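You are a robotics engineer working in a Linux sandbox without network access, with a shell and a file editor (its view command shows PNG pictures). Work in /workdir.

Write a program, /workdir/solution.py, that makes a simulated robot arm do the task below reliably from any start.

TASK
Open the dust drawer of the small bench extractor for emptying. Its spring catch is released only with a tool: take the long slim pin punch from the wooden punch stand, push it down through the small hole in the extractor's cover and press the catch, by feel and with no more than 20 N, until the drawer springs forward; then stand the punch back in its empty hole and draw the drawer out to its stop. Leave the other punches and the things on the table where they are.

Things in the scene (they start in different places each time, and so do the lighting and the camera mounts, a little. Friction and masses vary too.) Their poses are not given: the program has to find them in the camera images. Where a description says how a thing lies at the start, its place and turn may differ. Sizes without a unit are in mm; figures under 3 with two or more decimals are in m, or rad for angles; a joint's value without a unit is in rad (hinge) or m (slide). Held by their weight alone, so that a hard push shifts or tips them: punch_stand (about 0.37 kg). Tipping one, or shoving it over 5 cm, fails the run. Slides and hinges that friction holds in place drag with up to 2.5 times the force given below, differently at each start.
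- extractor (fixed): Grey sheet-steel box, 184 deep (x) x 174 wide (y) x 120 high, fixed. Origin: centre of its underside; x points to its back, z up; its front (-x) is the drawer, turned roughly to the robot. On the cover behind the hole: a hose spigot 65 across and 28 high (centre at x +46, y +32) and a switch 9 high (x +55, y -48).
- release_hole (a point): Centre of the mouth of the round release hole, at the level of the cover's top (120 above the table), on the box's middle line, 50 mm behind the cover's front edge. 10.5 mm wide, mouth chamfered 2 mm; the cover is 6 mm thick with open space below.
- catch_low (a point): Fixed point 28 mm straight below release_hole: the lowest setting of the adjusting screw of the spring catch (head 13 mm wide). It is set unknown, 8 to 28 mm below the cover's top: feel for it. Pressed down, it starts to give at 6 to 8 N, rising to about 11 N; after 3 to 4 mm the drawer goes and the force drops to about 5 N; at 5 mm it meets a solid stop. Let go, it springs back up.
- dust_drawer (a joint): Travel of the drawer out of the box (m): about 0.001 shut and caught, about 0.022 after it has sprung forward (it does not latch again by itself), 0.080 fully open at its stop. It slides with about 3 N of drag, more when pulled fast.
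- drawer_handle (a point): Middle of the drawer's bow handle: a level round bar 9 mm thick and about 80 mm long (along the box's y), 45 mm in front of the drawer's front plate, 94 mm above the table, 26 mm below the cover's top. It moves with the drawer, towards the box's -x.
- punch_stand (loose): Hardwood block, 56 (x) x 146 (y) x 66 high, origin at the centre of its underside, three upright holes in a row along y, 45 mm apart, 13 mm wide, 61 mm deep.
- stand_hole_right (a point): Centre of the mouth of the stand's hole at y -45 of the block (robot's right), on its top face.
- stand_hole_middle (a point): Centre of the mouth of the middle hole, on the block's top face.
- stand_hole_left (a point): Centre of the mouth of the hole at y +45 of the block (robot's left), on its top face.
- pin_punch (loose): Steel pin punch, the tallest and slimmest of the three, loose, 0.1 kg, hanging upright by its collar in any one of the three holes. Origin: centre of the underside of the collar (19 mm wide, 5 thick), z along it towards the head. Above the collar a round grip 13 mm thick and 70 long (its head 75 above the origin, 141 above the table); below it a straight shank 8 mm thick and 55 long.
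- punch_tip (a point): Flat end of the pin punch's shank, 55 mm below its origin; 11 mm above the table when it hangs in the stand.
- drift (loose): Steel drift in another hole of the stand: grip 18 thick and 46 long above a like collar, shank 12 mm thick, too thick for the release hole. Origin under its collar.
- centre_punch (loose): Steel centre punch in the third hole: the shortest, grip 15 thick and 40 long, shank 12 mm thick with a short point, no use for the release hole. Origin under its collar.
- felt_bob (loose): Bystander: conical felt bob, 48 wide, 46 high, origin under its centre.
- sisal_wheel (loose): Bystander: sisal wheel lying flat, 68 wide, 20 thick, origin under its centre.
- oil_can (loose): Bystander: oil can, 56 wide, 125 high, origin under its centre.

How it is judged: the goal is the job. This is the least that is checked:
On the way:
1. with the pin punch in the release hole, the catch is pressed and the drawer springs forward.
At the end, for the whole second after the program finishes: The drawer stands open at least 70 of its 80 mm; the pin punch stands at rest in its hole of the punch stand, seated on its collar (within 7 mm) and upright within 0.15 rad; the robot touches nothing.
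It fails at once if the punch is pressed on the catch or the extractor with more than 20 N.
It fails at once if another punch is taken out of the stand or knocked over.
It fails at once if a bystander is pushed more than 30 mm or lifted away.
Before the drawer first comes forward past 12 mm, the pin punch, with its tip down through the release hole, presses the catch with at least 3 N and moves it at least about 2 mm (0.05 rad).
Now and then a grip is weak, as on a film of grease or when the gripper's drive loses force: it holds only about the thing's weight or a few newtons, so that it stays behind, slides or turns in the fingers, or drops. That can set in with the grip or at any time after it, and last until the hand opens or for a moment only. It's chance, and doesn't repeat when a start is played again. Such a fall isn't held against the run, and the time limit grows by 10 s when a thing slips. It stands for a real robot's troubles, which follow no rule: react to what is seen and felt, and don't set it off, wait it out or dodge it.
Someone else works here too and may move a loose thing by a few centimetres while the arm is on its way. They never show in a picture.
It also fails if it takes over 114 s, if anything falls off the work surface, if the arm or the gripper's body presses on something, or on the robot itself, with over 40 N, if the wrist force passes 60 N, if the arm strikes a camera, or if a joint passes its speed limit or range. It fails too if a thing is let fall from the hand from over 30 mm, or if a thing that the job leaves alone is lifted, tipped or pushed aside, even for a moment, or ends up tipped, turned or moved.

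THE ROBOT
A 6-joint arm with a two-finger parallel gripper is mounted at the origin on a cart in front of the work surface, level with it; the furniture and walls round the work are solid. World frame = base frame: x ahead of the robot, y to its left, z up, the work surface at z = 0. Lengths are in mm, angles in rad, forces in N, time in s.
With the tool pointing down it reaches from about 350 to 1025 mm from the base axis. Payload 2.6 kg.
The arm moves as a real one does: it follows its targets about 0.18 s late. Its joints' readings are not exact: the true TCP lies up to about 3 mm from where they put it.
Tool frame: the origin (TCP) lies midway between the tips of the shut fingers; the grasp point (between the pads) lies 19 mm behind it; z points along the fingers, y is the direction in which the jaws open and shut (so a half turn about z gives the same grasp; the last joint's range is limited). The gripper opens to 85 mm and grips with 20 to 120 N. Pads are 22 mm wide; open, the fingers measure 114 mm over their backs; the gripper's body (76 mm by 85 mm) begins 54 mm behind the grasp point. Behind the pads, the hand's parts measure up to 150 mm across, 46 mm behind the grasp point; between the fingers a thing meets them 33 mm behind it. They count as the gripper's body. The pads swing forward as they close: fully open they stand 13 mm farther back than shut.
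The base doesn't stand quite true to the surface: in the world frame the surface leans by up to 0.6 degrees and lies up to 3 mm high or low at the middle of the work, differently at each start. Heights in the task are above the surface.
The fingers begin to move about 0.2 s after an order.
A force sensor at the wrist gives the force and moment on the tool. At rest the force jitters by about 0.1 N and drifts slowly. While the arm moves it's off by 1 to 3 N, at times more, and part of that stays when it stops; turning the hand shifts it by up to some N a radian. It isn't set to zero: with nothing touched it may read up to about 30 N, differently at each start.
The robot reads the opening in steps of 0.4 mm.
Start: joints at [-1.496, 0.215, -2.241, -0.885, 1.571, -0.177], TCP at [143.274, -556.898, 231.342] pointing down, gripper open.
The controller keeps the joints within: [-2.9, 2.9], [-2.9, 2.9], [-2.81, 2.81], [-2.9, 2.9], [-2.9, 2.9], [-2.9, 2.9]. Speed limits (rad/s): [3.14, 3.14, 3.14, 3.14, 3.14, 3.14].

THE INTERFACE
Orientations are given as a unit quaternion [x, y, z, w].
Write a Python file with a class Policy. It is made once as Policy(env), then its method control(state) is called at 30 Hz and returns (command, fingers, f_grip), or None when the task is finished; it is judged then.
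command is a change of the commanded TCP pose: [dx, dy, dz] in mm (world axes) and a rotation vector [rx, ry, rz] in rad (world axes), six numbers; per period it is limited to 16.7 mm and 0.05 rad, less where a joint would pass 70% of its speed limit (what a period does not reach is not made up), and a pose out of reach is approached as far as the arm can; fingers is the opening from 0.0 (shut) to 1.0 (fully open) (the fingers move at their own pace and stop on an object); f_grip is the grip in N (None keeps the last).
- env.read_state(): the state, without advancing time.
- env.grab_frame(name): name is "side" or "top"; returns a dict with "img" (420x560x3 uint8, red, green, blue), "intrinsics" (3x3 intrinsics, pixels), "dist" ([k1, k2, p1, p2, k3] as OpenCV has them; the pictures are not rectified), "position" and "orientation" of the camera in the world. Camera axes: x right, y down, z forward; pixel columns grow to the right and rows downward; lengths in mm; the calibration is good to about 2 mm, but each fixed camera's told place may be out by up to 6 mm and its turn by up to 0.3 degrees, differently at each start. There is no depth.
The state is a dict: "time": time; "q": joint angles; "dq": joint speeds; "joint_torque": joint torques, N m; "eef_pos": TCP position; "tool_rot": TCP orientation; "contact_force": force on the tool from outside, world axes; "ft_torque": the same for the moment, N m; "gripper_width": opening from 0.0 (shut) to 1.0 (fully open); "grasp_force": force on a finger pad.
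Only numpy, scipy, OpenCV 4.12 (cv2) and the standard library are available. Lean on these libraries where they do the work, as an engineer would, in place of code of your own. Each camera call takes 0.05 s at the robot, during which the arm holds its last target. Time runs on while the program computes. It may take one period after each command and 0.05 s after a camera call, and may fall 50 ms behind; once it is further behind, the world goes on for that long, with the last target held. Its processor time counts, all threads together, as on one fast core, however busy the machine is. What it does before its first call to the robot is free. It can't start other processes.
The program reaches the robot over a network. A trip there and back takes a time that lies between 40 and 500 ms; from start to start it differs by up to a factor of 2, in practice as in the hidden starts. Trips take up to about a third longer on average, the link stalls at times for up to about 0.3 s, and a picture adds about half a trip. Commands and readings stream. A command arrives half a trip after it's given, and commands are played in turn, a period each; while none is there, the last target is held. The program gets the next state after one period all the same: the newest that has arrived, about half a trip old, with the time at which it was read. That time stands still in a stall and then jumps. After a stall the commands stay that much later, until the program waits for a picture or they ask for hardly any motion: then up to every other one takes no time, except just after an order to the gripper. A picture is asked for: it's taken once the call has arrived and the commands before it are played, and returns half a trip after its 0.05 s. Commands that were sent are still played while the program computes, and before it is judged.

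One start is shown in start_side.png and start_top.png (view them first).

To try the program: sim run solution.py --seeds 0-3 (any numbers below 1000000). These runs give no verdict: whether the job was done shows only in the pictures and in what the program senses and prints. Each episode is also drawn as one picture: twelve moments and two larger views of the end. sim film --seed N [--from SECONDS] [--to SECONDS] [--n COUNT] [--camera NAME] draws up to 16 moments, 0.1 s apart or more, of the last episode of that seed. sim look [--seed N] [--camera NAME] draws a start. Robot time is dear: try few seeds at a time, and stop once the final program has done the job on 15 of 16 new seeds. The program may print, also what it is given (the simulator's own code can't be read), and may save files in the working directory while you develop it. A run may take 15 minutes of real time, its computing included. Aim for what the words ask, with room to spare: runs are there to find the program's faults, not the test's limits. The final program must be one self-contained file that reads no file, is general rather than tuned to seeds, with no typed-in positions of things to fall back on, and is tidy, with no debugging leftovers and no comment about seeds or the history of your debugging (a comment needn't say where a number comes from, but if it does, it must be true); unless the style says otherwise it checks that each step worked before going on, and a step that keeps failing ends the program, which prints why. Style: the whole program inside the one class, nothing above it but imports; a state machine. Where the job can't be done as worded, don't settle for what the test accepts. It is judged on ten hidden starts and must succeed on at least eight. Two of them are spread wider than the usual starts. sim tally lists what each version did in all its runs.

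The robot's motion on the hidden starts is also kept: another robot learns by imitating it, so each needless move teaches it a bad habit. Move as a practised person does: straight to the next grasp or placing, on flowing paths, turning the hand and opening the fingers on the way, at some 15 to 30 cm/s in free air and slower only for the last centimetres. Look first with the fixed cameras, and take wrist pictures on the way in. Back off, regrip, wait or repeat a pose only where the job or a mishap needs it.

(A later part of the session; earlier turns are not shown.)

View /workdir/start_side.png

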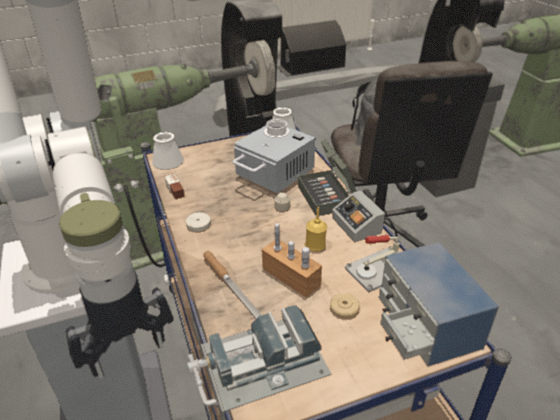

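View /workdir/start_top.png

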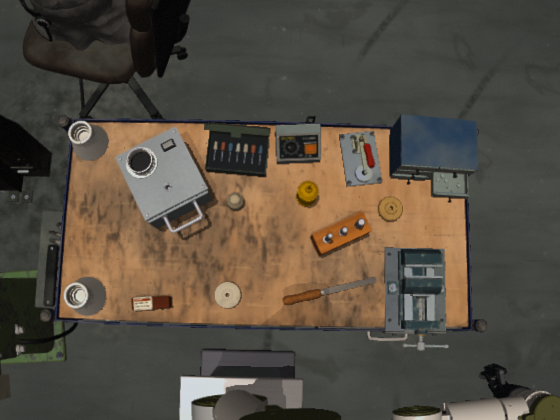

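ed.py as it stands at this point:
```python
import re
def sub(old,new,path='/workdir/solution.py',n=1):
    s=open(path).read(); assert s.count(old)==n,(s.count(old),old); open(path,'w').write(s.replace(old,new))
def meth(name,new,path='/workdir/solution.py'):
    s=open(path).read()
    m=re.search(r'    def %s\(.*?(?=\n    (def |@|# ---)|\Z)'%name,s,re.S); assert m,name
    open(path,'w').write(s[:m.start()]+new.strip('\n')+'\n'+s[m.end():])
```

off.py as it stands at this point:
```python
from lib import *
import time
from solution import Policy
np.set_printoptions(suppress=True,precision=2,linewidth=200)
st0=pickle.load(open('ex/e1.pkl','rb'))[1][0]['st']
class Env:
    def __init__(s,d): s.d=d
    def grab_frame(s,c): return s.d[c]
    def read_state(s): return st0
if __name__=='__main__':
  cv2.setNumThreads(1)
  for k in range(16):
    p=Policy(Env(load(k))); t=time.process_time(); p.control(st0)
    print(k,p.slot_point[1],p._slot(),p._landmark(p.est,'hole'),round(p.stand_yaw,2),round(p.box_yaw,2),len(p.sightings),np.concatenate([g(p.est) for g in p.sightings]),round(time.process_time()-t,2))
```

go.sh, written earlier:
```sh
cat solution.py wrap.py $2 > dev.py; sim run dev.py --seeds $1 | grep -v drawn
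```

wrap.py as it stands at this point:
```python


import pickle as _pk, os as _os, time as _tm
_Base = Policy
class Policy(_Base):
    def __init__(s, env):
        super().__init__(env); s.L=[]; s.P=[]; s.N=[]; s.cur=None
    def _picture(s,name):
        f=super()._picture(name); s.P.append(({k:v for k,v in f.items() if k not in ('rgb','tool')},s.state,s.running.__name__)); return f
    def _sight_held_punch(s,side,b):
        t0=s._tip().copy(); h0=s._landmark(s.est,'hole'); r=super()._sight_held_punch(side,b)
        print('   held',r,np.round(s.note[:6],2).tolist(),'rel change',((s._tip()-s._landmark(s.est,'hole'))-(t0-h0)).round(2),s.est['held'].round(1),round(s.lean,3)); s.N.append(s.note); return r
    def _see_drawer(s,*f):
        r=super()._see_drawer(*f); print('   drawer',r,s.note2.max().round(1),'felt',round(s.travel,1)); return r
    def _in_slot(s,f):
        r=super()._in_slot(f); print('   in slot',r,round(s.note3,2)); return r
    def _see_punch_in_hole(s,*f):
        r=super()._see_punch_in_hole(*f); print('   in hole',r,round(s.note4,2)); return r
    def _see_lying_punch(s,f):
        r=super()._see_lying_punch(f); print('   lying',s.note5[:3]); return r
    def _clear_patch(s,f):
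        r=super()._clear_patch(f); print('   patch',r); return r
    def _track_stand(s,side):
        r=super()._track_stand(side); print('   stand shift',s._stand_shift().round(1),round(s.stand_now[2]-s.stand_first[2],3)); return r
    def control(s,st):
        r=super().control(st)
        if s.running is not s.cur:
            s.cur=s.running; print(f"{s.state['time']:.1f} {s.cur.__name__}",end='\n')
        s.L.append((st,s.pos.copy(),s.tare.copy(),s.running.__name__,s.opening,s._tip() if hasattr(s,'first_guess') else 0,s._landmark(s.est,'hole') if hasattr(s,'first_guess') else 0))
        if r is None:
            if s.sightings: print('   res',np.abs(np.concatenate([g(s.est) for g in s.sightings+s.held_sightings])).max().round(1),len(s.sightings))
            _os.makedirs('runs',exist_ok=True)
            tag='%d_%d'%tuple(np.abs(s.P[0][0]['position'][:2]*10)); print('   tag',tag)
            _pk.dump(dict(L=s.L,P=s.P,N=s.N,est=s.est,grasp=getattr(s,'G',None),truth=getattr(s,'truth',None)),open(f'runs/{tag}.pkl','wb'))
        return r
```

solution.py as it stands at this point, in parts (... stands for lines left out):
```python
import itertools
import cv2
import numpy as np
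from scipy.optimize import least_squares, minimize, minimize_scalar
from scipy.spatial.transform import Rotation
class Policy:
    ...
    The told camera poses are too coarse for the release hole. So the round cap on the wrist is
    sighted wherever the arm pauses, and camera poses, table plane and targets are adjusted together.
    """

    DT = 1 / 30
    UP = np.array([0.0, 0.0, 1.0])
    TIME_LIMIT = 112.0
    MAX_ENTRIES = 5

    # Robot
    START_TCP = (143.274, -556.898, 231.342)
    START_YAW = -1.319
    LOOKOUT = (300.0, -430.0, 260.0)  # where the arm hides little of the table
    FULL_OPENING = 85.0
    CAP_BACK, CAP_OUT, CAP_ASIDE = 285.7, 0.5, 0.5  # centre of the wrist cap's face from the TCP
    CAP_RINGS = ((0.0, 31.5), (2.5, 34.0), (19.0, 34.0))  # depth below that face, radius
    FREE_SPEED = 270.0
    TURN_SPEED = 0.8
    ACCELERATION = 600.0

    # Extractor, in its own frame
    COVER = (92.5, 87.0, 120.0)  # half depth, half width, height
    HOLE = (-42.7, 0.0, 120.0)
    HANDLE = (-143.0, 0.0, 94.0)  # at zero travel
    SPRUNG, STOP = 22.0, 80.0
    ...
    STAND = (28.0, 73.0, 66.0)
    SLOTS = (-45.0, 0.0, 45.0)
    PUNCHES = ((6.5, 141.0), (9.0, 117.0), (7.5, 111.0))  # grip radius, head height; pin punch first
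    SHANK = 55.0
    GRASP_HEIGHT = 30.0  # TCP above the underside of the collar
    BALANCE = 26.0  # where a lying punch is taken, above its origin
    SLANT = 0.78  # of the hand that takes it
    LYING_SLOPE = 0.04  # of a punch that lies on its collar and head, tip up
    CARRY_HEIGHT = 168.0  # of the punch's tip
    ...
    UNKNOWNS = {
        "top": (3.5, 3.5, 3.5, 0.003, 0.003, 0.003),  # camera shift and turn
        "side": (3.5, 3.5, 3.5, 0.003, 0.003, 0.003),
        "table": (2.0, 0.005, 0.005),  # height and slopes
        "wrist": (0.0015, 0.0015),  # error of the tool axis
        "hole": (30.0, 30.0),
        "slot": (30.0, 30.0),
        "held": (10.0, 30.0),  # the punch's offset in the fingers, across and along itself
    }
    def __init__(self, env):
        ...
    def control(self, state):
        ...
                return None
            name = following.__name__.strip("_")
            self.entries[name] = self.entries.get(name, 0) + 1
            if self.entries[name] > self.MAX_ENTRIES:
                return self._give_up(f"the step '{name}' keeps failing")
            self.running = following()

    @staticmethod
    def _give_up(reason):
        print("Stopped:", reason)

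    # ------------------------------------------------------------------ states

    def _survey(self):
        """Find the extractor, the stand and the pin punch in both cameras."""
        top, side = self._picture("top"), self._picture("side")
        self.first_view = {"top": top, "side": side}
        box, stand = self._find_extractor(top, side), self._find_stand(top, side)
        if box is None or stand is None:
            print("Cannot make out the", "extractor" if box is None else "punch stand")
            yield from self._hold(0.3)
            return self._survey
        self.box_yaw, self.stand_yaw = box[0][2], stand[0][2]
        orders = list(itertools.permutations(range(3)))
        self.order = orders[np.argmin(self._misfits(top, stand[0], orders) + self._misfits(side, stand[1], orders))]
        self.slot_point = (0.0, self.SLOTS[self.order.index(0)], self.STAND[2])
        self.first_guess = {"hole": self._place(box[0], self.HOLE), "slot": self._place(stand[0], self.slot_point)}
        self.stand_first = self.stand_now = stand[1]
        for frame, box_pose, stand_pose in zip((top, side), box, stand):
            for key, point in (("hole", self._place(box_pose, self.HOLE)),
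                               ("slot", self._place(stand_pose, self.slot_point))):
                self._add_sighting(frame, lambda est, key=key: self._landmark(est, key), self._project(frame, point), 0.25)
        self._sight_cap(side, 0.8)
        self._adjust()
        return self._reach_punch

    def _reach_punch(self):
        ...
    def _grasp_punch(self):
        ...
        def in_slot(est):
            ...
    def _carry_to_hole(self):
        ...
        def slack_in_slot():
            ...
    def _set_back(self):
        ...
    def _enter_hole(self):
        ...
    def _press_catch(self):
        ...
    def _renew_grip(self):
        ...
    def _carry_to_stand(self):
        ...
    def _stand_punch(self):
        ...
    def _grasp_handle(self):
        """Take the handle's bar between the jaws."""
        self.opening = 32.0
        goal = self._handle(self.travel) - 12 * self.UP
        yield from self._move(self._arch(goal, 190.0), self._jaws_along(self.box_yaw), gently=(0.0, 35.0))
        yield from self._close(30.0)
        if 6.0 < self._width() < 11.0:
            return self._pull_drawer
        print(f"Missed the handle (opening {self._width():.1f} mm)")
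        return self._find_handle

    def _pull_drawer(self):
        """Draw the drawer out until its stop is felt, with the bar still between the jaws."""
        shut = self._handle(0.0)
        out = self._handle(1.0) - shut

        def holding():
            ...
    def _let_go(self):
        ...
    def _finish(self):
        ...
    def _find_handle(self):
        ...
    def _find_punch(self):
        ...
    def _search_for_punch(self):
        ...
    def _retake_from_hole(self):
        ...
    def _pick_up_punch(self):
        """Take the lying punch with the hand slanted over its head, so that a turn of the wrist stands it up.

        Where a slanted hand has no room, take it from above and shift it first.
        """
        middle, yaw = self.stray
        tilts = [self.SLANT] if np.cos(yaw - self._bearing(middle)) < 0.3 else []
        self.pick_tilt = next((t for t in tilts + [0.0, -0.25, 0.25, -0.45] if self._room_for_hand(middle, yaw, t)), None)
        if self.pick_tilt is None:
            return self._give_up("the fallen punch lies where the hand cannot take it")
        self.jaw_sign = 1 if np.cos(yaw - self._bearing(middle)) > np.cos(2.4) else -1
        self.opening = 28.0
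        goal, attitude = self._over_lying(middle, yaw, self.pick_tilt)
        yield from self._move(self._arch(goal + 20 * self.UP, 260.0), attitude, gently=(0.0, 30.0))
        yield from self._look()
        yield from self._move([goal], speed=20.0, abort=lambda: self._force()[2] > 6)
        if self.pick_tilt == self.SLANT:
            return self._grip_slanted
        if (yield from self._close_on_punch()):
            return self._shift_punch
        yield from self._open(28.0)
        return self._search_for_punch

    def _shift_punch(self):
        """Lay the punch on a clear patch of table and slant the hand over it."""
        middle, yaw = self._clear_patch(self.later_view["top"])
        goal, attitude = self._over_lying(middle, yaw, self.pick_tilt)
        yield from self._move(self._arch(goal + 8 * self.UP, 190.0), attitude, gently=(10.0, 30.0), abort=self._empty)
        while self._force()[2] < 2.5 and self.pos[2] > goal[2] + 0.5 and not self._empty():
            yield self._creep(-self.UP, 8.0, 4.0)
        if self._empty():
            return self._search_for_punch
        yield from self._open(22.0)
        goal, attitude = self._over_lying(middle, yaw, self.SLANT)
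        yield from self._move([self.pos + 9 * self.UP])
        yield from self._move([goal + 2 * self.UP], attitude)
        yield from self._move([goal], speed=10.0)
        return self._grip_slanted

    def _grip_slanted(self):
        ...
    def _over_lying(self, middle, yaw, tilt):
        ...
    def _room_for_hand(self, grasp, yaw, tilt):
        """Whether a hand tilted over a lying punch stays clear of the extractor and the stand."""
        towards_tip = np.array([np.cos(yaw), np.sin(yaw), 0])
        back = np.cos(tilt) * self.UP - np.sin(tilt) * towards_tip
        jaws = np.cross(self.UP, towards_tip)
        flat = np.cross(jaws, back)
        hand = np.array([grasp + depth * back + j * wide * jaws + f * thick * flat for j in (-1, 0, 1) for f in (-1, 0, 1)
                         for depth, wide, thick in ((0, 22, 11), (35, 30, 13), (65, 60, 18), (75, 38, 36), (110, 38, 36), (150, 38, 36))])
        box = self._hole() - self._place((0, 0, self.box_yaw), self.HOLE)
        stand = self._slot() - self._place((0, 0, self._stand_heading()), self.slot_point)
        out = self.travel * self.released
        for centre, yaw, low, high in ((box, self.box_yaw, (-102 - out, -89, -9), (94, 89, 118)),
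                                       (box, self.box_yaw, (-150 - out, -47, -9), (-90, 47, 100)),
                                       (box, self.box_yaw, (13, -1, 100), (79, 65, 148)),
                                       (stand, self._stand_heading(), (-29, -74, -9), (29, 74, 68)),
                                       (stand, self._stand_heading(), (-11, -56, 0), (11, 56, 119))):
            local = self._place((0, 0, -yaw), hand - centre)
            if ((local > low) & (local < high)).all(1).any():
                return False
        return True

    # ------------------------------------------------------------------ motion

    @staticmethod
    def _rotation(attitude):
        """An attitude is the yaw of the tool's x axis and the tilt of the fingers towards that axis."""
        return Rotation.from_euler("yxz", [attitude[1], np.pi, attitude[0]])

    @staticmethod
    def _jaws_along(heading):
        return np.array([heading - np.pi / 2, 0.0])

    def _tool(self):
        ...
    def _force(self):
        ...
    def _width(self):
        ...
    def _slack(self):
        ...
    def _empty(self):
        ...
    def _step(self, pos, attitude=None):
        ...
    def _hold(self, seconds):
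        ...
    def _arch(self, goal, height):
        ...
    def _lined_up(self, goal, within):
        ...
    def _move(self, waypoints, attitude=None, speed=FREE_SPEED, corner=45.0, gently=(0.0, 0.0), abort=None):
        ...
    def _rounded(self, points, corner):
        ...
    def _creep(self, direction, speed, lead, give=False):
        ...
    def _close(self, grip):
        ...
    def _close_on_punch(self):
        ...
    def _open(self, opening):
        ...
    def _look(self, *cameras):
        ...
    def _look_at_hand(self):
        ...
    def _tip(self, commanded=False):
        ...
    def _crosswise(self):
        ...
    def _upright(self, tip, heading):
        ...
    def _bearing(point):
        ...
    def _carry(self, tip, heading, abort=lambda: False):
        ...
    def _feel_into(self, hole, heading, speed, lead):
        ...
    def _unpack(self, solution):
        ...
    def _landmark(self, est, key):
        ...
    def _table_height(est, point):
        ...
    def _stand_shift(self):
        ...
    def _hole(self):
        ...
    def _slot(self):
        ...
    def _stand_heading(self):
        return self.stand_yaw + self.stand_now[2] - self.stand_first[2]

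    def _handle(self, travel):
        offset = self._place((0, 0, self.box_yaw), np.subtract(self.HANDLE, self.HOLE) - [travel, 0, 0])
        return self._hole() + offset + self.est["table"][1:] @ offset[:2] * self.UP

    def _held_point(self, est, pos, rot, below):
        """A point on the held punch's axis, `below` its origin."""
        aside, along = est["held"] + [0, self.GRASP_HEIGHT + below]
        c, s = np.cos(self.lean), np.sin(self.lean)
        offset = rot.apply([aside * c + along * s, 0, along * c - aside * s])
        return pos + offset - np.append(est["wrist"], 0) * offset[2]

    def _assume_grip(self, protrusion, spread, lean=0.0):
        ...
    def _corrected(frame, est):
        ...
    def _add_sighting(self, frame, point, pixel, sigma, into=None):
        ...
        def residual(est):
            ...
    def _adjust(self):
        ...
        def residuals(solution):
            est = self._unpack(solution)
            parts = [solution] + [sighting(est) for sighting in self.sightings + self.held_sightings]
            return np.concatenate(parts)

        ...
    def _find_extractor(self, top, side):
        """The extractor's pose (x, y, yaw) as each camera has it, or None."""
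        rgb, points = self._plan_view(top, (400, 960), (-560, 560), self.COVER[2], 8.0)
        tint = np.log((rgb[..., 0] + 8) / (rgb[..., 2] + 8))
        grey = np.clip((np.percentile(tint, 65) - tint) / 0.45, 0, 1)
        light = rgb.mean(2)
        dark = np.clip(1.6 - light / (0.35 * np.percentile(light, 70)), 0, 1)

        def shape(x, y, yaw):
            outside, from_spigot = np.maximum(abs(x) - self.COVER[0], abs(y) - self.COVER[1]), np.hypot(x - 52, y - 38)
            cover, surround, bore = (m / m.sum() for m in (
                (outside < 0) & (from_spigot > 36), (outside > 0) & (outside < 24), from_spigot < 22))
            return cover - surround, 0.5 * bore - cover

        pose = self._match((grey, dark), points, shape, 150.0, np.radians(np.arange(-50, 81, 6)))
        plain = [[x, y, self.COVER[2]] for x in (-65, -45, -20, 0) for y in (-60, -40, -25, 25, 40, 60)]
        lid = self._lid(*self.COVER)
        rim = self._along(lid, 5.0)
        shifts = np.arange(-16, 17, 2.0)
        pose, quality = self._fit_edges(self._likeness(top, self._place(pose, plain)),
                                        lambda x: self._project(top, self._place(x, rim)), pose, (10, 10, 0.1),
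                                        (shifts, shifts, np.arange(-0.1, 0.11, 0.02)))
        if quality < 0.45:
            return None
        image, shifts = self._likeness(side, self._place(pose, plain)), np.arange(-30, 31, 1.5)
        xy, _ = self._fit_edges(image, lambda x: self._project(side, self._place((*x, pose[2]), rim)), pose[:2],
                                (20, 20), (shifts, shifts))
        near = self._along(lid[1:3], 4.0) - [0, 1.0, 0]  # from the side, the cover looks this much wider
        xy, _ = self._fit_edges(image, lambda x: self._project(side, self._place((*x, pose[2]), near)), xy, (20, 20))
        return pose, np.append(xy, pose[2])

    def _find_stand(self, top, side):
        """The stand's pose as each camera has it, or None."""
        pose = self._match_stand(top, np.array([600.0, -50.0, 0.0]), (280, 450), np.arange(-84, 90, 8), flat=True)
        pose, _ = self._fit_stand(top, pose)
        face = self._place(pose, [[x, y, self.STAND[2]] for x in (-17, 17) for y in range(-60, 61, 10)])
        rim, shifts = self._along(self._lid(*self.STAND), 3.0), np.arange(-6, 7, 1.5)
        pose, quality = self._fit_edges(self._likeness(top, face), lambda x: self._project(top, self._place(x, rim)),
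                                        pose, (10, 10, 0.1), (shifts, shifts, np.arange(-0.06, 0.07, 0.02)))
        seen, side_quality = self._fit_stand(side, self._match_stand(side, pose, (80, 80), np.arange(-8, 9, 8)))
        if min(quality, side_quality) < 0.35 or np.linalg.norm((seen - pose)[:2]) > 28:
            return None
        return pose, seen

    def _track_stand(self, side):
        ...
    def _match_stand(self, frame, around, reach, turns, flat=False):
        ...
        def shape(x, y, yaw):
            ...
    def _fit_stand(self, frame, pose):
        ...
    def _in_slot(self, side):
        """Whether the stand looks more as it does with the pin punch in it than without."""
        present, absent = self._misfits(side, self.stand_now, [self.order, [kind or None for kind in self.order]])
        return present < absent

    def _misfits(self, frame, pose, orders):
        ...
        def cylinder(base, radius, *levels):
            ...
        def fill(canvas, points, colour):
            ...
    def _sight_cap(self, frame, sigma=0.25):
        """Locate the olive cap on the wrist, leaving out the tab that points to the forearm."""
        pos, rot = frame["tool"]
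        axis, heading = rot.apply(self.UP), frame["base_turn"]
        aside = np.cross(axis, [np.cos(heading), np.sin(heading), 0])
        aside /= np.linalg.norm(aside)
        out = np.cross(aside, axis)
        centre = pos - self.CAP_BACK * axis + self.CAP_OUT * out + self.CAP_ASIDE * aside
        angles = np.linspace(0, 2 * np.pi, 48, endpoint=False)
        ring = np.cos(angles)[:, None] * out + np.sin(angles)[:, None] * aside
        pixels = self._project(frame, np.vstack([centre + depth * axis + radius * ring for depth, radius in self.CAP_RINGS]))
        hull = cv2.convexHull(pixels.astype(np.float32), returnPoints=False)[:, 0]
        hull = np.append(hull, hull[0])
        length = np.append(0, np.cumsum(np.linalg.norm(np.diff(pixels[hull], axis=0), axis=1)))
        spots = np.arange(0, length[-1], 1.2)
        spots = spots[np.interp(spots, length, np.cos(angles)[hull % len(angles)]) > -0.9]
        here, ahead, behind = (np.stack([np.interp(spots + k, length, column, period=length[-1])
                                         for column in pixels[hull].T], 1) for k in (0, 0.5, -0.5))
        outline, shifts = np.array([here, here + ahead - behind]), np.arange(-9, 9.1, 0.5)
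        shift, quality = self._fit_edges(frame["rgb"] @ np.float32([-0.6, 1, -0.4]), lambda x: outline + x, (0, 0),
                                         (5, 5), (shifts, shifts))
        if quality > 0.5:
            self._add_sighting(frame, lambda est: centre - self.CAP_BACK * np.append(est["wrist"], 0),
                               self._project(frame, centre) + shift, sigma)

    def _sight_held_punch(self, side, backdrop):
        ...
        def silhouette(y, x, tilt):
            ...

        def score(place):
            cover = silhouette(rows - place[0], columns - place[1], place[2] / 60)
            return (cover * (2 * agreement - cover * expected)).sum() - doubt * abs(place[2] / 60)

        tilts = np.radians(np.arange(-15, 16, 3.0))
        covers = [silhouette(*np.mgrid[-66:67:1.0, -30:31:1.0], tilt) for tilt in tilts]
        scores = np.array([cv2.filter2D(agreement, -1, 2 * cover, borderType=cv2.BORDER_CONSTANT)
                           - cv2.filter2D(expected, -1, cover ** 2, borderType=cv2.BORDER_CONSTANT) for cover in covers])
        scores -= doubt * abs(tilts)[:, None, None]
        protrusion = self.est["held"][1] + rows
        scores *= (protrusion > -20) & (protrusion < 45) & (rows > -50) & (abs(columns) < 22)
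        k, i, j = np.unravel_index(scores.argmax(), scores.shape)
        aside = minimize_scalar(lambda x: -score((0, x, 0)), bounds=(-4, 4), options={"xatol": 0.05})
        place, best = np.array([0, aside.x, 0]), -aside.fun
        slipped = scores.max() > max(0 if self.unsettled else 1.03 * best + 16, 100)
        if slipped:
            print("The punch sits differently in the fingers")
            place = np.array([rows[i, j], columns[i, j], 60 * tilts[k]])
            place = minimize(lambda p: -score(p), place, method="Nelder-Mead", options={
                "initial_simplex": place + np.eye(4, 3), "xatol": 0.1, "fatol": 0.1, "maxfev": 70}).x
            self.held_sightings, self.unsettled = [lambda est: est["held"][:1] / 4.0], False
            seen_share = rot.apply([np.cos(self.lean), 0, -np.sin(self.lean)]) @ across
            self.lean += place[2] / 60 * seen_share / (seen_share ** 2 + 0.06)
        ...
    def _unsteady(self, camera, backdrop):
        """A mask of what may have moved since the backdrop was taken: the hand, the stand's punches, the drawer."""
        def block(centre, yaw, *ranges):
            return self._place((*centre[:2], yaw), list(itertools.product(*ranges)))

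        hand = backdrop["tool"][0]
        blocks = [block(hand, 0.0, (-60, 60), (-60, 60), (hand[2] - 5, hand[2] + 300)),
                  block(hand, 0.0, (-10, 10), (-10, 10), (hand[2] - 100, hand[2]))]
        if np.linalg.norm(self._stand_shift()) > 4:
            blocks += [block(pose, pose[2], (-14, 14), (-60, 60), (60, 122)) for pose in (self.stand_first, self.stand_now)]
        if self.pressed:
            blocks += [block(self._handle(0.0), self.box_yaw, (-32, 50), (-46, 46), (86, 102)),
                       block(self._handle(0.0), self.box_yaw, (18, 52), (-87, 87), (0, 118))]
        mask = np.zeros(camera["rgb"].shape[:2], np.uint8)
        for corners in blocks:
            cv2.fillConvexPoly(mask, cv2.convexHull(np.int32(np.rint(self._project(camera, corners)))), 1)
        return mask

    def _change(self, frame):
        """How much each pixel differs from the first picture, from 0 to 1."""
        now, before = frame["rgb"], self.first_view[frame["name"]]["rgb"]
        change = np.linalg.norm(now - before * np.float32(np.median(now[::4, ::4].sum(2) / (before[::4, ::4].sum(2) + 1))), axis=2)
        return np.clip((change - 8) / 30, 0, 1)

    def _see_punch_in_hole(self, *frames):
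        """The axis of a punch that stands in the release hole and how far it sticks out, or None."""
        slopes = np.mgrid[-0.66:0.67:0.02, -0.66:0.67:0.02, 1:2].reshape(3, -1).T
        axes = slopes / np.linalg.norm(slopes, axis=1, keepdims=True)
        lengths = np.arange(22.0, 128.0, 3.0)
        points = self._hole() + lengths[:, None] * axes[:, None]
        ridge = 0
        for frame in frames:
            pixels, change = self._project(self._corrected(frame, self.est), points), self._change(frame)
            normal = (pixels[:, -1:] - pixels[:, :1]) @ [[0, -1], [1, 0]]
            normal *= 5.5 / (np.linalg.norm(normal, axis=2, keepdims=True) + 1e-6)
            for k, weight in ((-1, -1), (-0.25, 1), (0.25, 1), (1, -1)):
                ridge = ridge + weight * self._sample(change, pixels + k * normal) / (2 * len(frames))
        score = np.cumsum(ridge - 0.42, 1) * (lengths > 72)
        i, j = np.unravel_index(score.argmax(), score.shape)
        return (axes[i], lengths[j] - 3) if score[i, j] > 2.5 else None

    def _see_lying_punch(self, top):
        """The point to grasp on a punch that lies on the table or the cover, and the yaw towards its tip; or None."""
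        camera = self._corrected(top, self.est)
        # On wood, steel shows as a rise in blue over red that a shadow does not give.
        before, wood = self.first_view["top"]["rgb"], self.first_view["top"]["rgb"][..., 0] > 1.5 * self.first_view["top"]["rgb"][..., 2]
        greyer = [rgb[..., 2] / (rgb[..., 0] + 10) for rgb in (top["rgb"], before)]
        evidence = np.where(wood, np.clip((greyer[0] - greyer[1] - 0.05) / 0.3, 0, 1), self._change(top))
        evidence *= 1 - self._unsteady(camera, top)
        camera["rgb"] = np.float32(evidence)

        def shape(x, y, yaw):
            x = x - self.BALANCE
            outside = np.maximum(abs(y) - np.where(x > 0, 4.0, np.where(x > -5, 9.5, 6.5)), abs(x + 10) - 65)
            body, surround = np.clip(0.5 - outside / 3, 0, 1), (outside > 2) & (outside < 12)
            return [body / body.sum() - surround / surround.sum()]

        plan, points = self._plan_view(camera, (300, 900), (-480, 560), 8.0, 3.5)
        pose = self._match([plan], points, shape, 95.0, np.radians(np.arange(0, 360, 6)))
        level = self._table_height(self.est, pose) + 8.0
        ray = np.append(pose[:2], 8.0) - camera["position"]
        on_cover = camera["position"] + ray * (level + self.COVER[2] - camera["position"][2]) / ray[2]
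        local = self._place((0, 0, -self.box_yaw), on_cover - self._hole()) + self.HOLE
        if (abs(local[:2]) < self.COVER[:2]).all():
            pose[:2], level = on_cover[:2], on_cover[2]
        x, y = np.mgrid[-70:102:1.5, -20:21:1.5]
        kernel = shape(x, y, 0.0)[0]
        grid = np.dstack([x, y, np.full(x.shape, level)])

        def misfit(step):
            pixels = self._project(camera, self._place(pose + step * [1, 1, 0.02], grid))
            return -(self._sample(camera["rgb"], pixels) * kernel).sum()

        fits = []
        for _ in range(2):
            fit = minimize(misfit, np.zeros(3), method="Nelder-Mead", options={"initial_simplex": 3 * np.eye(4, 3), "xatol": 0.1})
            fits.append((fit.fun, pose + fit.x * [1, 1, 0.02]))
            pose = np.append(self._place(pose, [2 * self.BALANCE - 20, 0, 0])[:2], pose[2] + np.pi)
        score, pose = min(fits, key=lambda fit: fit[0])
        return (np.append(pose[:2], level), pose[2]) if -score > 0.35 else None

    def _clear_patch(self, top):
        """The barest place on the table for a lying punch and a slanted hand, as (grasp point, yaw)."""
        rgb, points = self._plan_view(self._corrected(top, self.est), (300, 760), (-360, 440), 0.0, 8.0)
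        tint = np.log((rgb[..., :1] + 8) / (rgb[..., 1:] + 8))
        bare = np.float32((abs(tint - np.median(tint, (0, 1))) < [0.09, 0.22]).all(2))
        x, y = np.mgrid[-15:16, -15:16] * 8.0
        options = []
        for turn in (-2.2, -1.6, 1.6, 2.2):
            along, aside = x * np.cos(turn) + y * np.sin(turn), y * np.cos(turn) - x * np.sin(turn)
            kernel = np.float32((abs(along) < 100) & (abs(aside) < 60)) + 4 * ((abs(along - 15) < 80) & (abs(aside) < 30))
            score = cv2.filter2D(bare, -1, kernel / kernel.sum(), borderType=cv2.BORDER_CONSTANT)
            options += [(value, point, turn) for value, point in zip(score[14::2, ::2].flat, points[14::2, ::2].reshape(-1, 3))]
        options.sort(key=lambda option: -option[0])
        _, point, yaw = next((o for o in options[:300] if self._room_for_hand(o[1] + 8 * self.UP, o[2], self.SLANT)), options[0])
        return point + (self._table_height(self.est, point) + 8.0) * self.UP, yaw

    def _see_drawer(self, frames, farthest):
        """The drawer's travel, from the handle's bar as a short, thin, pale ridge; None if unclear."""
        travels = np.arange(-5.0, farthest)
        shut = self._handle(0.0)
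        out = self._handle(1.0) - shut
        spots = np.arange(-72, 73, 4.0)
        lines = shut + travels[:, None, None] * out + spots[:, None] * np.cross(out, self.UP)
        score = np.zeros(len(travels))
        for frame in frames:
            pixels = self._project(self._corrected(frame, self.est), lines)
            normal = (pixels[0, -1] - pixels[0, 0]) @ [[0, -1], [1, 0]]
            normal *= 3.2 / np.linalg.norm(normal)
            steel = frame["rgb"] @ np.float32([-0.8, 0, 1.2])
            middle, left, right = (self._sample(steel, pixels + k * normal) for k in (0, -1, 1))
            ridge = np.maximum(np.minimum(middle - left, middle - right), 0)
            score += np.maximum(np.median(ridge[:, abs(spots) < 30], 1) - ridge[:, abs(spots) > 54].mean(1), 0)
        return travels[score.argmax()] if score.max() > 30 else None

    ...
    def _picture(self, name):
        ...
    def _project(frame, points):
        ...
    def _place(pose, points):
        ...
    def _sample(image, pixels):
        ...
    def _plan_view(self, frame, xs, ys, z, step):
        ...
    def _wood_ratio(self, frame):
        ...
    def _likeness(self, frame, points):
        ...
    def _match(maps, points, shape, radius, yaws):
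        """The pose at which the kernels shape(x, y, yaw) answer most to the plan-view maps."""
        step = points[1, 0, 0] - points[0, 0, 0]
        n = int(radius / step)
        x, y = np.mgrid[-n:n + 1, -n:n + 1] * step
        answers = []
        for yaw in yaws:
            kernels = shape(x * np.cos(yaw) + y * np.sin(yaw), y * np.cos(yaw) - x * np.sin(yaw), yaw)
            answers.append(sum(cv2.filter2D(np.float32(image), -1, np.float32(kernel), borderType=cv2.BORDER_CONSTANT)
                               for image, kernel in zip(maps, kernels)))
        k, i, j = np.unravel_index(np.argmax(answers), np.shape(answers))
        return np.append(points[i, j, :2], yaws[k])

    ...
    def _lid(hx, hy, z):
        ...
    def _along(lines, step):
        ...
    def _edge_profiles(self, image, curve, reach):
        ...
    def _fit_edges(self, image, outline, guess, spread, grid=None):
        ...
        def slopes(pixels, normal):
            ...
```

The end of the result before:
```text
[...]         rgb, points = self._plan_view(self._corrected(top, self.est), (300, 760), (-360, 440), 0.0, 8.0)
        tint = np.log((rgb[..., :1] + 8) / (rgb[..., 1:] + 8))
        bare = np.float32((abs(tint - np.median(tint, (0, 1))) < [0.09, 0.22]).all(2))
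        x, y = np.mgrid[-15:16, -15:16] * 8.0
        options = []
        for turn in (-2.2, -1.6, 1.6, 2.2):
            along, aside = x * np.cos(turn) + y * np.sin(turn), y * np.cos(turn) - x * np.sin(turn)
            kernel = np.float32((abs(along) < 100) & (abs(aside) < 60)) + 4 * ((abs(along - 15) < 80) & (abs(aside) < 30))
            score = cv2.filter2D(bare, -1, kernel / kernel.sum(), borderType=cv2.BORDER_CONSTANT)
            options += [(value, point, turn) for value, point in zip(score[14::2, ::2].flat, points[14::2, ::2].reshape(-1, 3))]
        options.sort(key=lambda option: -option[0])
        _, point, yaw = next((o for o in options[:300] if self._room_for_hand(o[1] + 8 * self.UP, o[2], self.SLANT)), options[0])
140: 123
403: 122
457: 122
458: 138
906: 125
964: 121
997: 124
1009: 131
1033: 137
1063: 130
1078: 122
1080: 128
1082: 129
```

```bash
cd /workdir; cat > e.py <<'EOF'
from ed import *
sub('''                self._add_sighting(frame, lambda est, key=key: self._landmark(est, key), self._project(frame, point), 0.25)''',
'''                self._add_sighting(frame, lambda est, key=key: self._landmark(est, key),
                                   self._project(frame, point), 0.25)''')
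sub('''        tilts = [self.SLANT] if np.cos(yaw - self._bearing(middle)) < 0.3 else []
        self.pick_tilt = next((t for t in tilts + [0.0, -0.25, 0.25, -0.45] if self._room_for_hand(middle, yaw, t)), None)''',
'''        outward = np.cos(yaw - self._bearing(middle))
        tilts = [self.SLANT] * bool(outward < 0.3) + [0.0, -0.25, 0.25, -0.45]
        self.pick_tilt = next((tilt for tilt in tilts if self._room_for_hand(middle, yaw, tilt)), None)''')
sub("1 if np.cos(yaw - self._bearing(middle)) > np.cos(2.4) else -1","1 if outward > np.cos(2.4) else -1  # the half turn that the last joint can reach")
sub('''        hand = np.array([grasp + depth * back + j * wide * jaws + f * thick * flat for j in (-1, 0, 1) for f in (-1, 0, 1)
                         for depth, wide, thick in ((0, 22, 11), (35, 30, 13), (65, 60, 18), (75, 38, 36), (110, 38, 36), (150, 38, 36))])''',
'''        hand = np.array([grasp + depth * back + j * wide * jaws + f * thick * flat
                         for j in (-1, 0, 1) for f in (-1, 0, 1) for depth, wide, thick in self.HAND])''')
sub("    FREE_SPEED =","""    # Sections of the nearly shut hand: depth behind the TCP, half width, half thickness
    HAND = ((0, 22, 11), (35, 30, 13), (65, 60, 18), (75, 38, 36), (110, 38, 36), (150, 38, 36))
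    FREE_SPEED =""")
sub('''        pixels = self._project(frame, np.vstack([centre + depth * axis + radius * ring for depth, radius in self.CAP_RINGS]))''',
'''        rings = [centre + depth * axis + radius * ring for depth, radius in self.CAP_RINGS]
        pixels = self._project(frame, np.vstack(rings))''')
sub('''        scores = np.array([cv2.filter2D(agreement, -1, 2 * cover, borderType=cv2.BORDER_CONSTANT)
                           - cv2.filter2D(expected, -1, cover ** 2, borderType=cv2.BORDER_CONSTANT) for cover in covers])''',
'''        scores = np.array([self._correlate(agreement, 2 * cover) - self._correlate(expected, cover ** 2)
                           for cover in covers])''')
sub('''            answers.append(sum(cv2.filter2D(np.float32(image), -1, np.float32(kernel), borderType=cv2.BORDER_CONSTANT)
                               for image, kernel in zip(maps, kernels)))''','''            answers.append(sum(map(self._correlate, maps, kernels)))''')
sub('''    @staticmethod
    def _match(maps,''','''    @staticmethod
    def _correlate(image, kernel):
        return cv2.filter2D(np.float32(image), -1, np.float32(kernel), borderType=cv2.BORDER_CONSTANT)

    def _match(self, maps,''')
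sub('''            blocks += [block(pose, pose[2], (-14, 14), (-60, 60), (60, 122)) for pose in (self.stand_first, self.stand_now)]''',
'''            blocks += [block(pose, pose[2], (-14, 14), (-60, 60), (60, 122))
                       for pose in (self.stand_first, self.stand_now)]''')
sub('''        change = np.linalg.norm(now - before * np.float32(np.median(now[::4, ::4].sum(2) / (before[::4, ::4].sum(2) + 1))), axis=2)
        return np.clip((change - 8) / 30, 0, 1)''','''        exposure = np.median(now[::4, ::4].sum(2) / (before[::4, ::4].sum(2) + 1))
        return np.clip((np.linalg.norm(now - before * exposure, axis=2) - 8) / 30, 0, 1)''')
sub('''        before, wood = self.first_view["top"]["rgb"], self.first_view["top"]["rgb"][..., 0] > 1.5 * self.first_view["top"]["rgb"][..., 2]
''','''        before = self.first_view["top"]["rgb"]
        wood = before[..., 0] > 1.5 * before[..., 2]
''')
sub('''method="Nelder-Mead", options={"initial_simplex": 3 * np.eye(4, 3), "xatol": 0.1})''','''method="Nelder-Mead",
                           options={"initial_simplex": 3 * np.eye(4, 3), "xatol": 0.1})''')
meth('_clear_patch','''
    def _clear_patch(self, top):
        """The barest place on the table for a lying punch and a slanted hand, as (grasp point, yaw)."""
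        rgb, points = self._plan_view(self._corrected(top, self.est), (300, 760), (-360, 440), 0.0, 8.0)
        tint = np.log((rgb[..., :1] + 8) / (rgb[..., 1:] + 8))
        bare = (abs(tint - np.median(tint, (0, 1))) < [0.09, 0.22]).all(2)
        x, y = np.mgrid[-15:16, -15:16] * 8.0
        options = []
        for yaw in (-2.2, -1.6, 1.6, 2.2):
            along, aside = x * np.cos(yaw) + y * np.sin(yaw), abs(y * np.cos(yaw) - x * np.sin(yaw))
            kernel = ((abs(along) < 100) & (aside < 60)) + 4.0 * ((abs(along - 15) < 80) & (aside < 30))
            score = self._correlate(bare, kernel / kernel.sum())[14::2, ::2]
            places = points[14::2, ::2].reshape(-1, 3) + 8 * self.UP
            options += [(value, point, yaw) for value, point in zip(score.flat, places)]
        options.sort(key=lambda option: -option[0])
        _, point, yaw = next((o for o in options[:300] if self._room_for_hand(*o[1:], self.SLANT)), options[0])
        return point + self._table_height(self.est, point) * self.UP, yaw
''')
sub("return present < absent","return present < absent - 0.08")
sub('''        pose = self._match_stand(top, np.array([600.0, -50.0, 0.0]), (280, 450), np.arange(-84, 90, 8), flat=True)''',
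'''        middle, reach = np.mean(self.WORK_AREA, 1), np.ptp(self.WORK_AREA, axis=1) / 2
        pose = self._match_stand(top, np.append(middle, 0), reach, np.arange(-84, 90, 8), flat=True)''')
sub("self._plan_view(top, (400, 960), (-560, 560), self.COVER[2], 8.0)","self._plan_view(top, *self.WORK_AREA, self.COVER[2], 8.0)")
sub("self._plan_view(camera, (300, 900), (-480, 560), 8.0, 3.5)","self._plan_view(camera, *self.WORK_AREA, 8.0, 3.5)")
sub("    MAX_ENTRIES = 5\n","    MAX_ENTRIES = 5\n    WORK_AREA = ((310.0, 940.0), (-520.0, 560.0))  # the ranges of x and y that are searched\n")
sub('''            parts = [solution] + [sighting(est) for sighting in self.sightings + self.held_sightings]
            return np.concatenate(parts)''','''            return np.concatenate([solution] + [sighting(est) for sighting in self.sightings + self.held_sightings])''')
sub("    def _held_point(","    def _held_point(")
EOF
python3 e.py; awk 'length>120{print NR": "length}' solution.py
cat > mk.py <<'EOF'
import sys
s=open('solution.py').read()
for a,b in (("        if slipped:\n","        self.note = (slipped, best, scores.max(), rows[i, j], columns[i, j], tilts[k], now, agreement-expected/2, steel)\n"),
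 ("        return travels[score.argmax()]","        self.note2=score\n"),("        return present < absent","        self.note3=absent-present\n"),
 ("        return (axes[i], lengths","        self.note4=score.max()\n"),("        return (np.append(pose[:2], level)","        self.note5=([f[0] for f in fits],pose,level)\n")):
    assert s.count(a)==1,a; s=s.replace(a,b+a)
open('dev.py','w').write(s+open('wrap.py').read()+''.join(open(f).read() for f in sys.argv[1:]))
EOF
echo 'python3 mk.py $2; sim run dev.py --seeds $1 | grep -v drawn' > go.sh
sed -i 's/def _see_drawer(s,\*f):/def _see_drawer(s,*f):/' wrap.py
python3 off.py | cut -c1-90
cat > inj2.py <<'EOF'

_B3=Policy
class Policy(_B3):
    t_in=0
    def control(s,st):
        r=super().control(st)
        if r is not None and s.running.__name__=='_pull_drawer' and s.t_in<40:
            s.t_in+=1
            if s.t_in>5: return r[0],.4,r[2]
        return r
EOF
sh go.sh 9 inj2.py; sh go.sh 10-13
```

```text
0 -45.0 [ 500.65 -216.1    65.54] [619.46 252.37 118.96] 0.24 0.68 5 [ 0.1  -0.14 -0.02  0
1 0.0 [ 637.23 -129.15   66.37] [620.38 210.67 120.46] 0.23 0.35 5 [-0.08  0.18  0.   -0.0
2 0.0 [ 608.92 -160.65   66.11] [598.02 211.73 120.45] 0.02 0.38 5 [-0.15  0.45  0.11 -0.3
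3 45.0 [ 536.83 -143.16   66.27] [588.34 192.34 118.83] 0.39 0.56 5 [ 0.12  0.44 -0.12 -0.
4 0.0 [ 490.62 -137.03   66.81] [638.71 229.24 120.74] 0.49 0.37 5 [-0.07  0.22  0.   -0.3
5 45.0 [535.52   5.64  66.49] [635.89 201.97 120.75] 0.44 0.59 5 [-0.17  0.39  0.14 -0.46 
6 -45.0 [ 626.86 -162.1    67.1 ] [619.11 211.99 119.71] 0.35 0.48 5 [ 0.26 -0.37 -0.37  0
7 0.0 [500.31 -60.64  65.96] [609.   252.29 119.27] -0.12 0.62 5 [ 0.07  0.22 -0.06 -0.29 
8 -45.0 [ 640.32 -207.71   65.71] [617.92 255.42 119.95] 0.44 0.43 5 [-0.04  0.11  0.04 -0
9 -45.0 [451.48 -86.96  65.33] [638.36 198.8  118.85] -0.18 0.62 5 [ 0.01  0.37  0.01 -0.1
10 45.0 [508.95  42.74  66.2 ] [639.83 205.06 119.82] 0.14 0.4 5 [ 0.14  0.06 -0.19 -0.03 
11 0.0 [ 629.21 -116.2    66.2 ] [583.86 222.44 119.35] 0.56 0.36 5 [ 0.02  0.44  0.02 -0.
12 0.0 [585.58 -30.73  65.87] [596.25 263.34 118.88] 0.52 0.41 5 [-0.02  0.86  0.01 -0.86 
13 -45.0 [549.58 -77.61  65.92] [637.66 253.19 118.9 ] 0.53 0.44 5 [ 0.18 -0.11 -0.18  0.1
14 45.0 [540.7  -84.    65.25] [635.07 207.42 118.47] 0.18 0.65 5 [ 0.06  0.51  0.03 -0.56
15 -45.0 [ 448.29 -138.74   64.73] [621.37 247.08 118.42] 0.17 0.37 5 [ 0.1  -0.07  0.04  
seed 9: ran (56.27 s, 0.17 s of it while the program computed)
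  peaks (forces smoothed over 0.04 s; joint_speed as a share of its limit): {'wrist_N': 35.1, 'joint_speed': 0.31}
  printed:
    1.0 _reach_punch
       stand shift [0. 0. 0.] 0.0
    5.3 _grasp_punch
    7.1 _carry_to_hole
    The grip has gone slack
    7.2 _set_back
    7.9 _grasp_punch
    8.9 _carry_to_hole
       held True [0.0, 295.8, 295.54, 0.0, -2.0, 0.0] rel change [-1.6   0.4  -0.17] [-1.6 -0.7] 0.0
    13.9 _enter_hole
    17.8 _press_catch
    20.6 _carry_to_stand
       stand shift [-1.3  0.6  0. ] -0.01
       held False [0.0, 165.19, 169.57, -4.0, 1.0, 0.0] rel change [0.63 0.04 0.01] [-1.9 -0.2] 0.0
       drawer 21.0 107.0 felt 22.0
    25.0 _stand_punch
    33.6 _grasp_handle
    37.4 _pull_drawer
    The drawer did not come out to its stop
    38.1 _find_handle
       drawer 56.0 111.8 felt 21.0
    41.5 _grasp_handle
    44.4 _pull_drawer
    The drawer did not come out to its stop
    45.0 _find_handle
       drawer 68.0 110.4 felt 56.0
    48.2 _grasp_handle
    51.0 _pull_drawer
    53.1 _let_go
    54.4 _finish
    Done: the punch is back in its slot and the drawer is out at its stop
       res 3.2 11
       tag 3366_575
1 run
seed 10: ran (63.98 s, 0.31 s of it while the program computed)
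  peaks (forces smoothed over 0.04 s; joint_speed as a share of its limit): {'wrist_N': 27.49, 'joint_speed': 0.25}
  printed:
    0.6 _reach_punch
       stand shift [0. 0. 0.] 0.0
    5.3 _grasp_punch
    7.1 _carry_to_hole
    The punch sits differently in the fingers
       held False [1.0, 396.21, 433.93, 39.0, 2.0, 0.0] rel change [  1.1   -2.41 -37.73] [ 1.7 37.6] 0.006
    11.4 _enter_hole
    18.5 _press_catch
    The catch has not given way
    27.2 _carry_to_hole
    The punch sits differently in the fingers
       held False [1.0, 478.05, 559.88, -40.0, -1.0, 0.0] rel change [-0.4   0.94 40.55] [ 1.2 -2.4] 0.001
    30.0 _enter_hole
    Landed on the rim of the hole
    40.0 _press_catch
    43.5 _carry_to_stand
       stand shift [0. 0. 0.] 0.0
       held False [0.0, 0.0, 38.9, 45.0, 2.0, 0.0] rel change [0. 0. 0.] [ 0.7 -0.6] 0.001
       drawer 23.0 97.2 felt 22.0
    47.0 _stand_punch
    54.5 _grasp_handle
    57.6 _pull_drawer
    61.0 _let_go
    62.2 _finish
    Done: the punch is back in its slot and the drawer is out at its stop
       res 2.9 12
       tag 3518_668
seed 11: ran (38.88 s, 0.2 s of it while the program computed)
  peaks (forces smoothed over 0.04 s; joint_speed as a share of its limit): {'wrist_N': 30.15, 'joint_speed': 0.22}
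  printed:
    0.8 _reach_punch
       stand shift [0. 0. 0.] 0.0
    5.3 _grasp_punch
    7.1 _carry_to_hole
       held True [0.0, 502.53, 503.2, -1.0, 0.0, 0.0] rel change [ 0.13 -0.02  0.  ] [-0.   0.5] 0.0
    11.9 _enter_hole
    15.6 _press_catch
    19.6 _carry_to_stand
       stand shift [0. 0. 0.] 0.0
       held True [0.0, 570.93, 572.38, 2.0, 0.0, 0.0] rel change [-0.17  0.02 -0.03] [-0.4  0.6] 0.0
       drawer 20.0 90.6 felt 22.0
    24.0 _stand_punch
    29.6 _grasp_handle
    33.5 _pull_drawer
    35.8 _let_go
    37.1 _finish
    Done: the punch is back in its slot and the drawer is out at its stop
       res 0.9 11
       tag 3251_547
seed 12: ran (39.28 s, 0.24 s of it while the program computed)
  peaks (forces smoothed over 0.04 s; joint_speed as a share of its limit): {'wrist_N': 46.22, 'joint_speed': 0.2}
  printed:
    0.9 _reach_punch
       stand shift [0. 0. 0.] 0.0
    5.7 _grasp_punch
    7.5 _carry_to_hole
       held True [0.0, 530.84, 530.84, 0.0, 1.0, 0.0] rel change [ 0.55 -0.07  0.02] [-0.1 -0.4] 0.0
    12.4 _enter_hole
    16.1 _press_catch
    19.4 _carry_to_stand
       stand shift [0. 0. 0.] 0.0
       held True [0.0, 309.17, 307.9, -1.0, -1.0, 0.0] rel change [-0.24  0.02 -0.01] [-0.5 -0.3] 0.0
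       drawer 21.0 126.9 felt 22.0
    23.5 _stand_punch
    29.4 _grasp_handle
    33.1 _pull_drawer
    36.0 _let_go
    37.4 _finish
    Done: the punch is back in its slot and the drawer is out at its stop
       res 1.6 11
       tag 3248_587
seed 13: ran (40.15 s, 0.22 s of it while the program computed)
  peaks (forces smoothed over 0.04 s; joint_speed as a share of its limit): {'wrist_N': 25.64, 'joint_speed': 0.22}
  printed:
    0.8 _reach_punch
       stand shift [-0.6 -1.1  0. ] -0.003
    5.2 _grasp_punch
    7.0 _carry_to_hole
       held True [0.0, 471.67, 469.96, 1.0, -1.0, 0.0] rel change [-0.33  0.04 -0.01] [-0.5 -0.2] 0.0
    12.0 _enter_hole
    15.9 _press_catch
    19.9 _carry_to_stand
       stand shift [-2.2 -0.9  0. ] -0.014
       held True [0.0, 68.31, 68.83, -2.0, -1.0, 0.0] rel change [-0.61  0.04 -0.05] [-1.4 -0. ] 0.0
       drawer 22.0 95.5 felt 22.0
    24.4 _stand_punch
    30.1 _grasp_handle
    33.8 _pull_drawer
    37.1 _let_go
    38.4 _finish
    Done: the punch is back in its slot and the drawer is out at its stop
       res 2.5 11
       tag 3614_756
4 run
```

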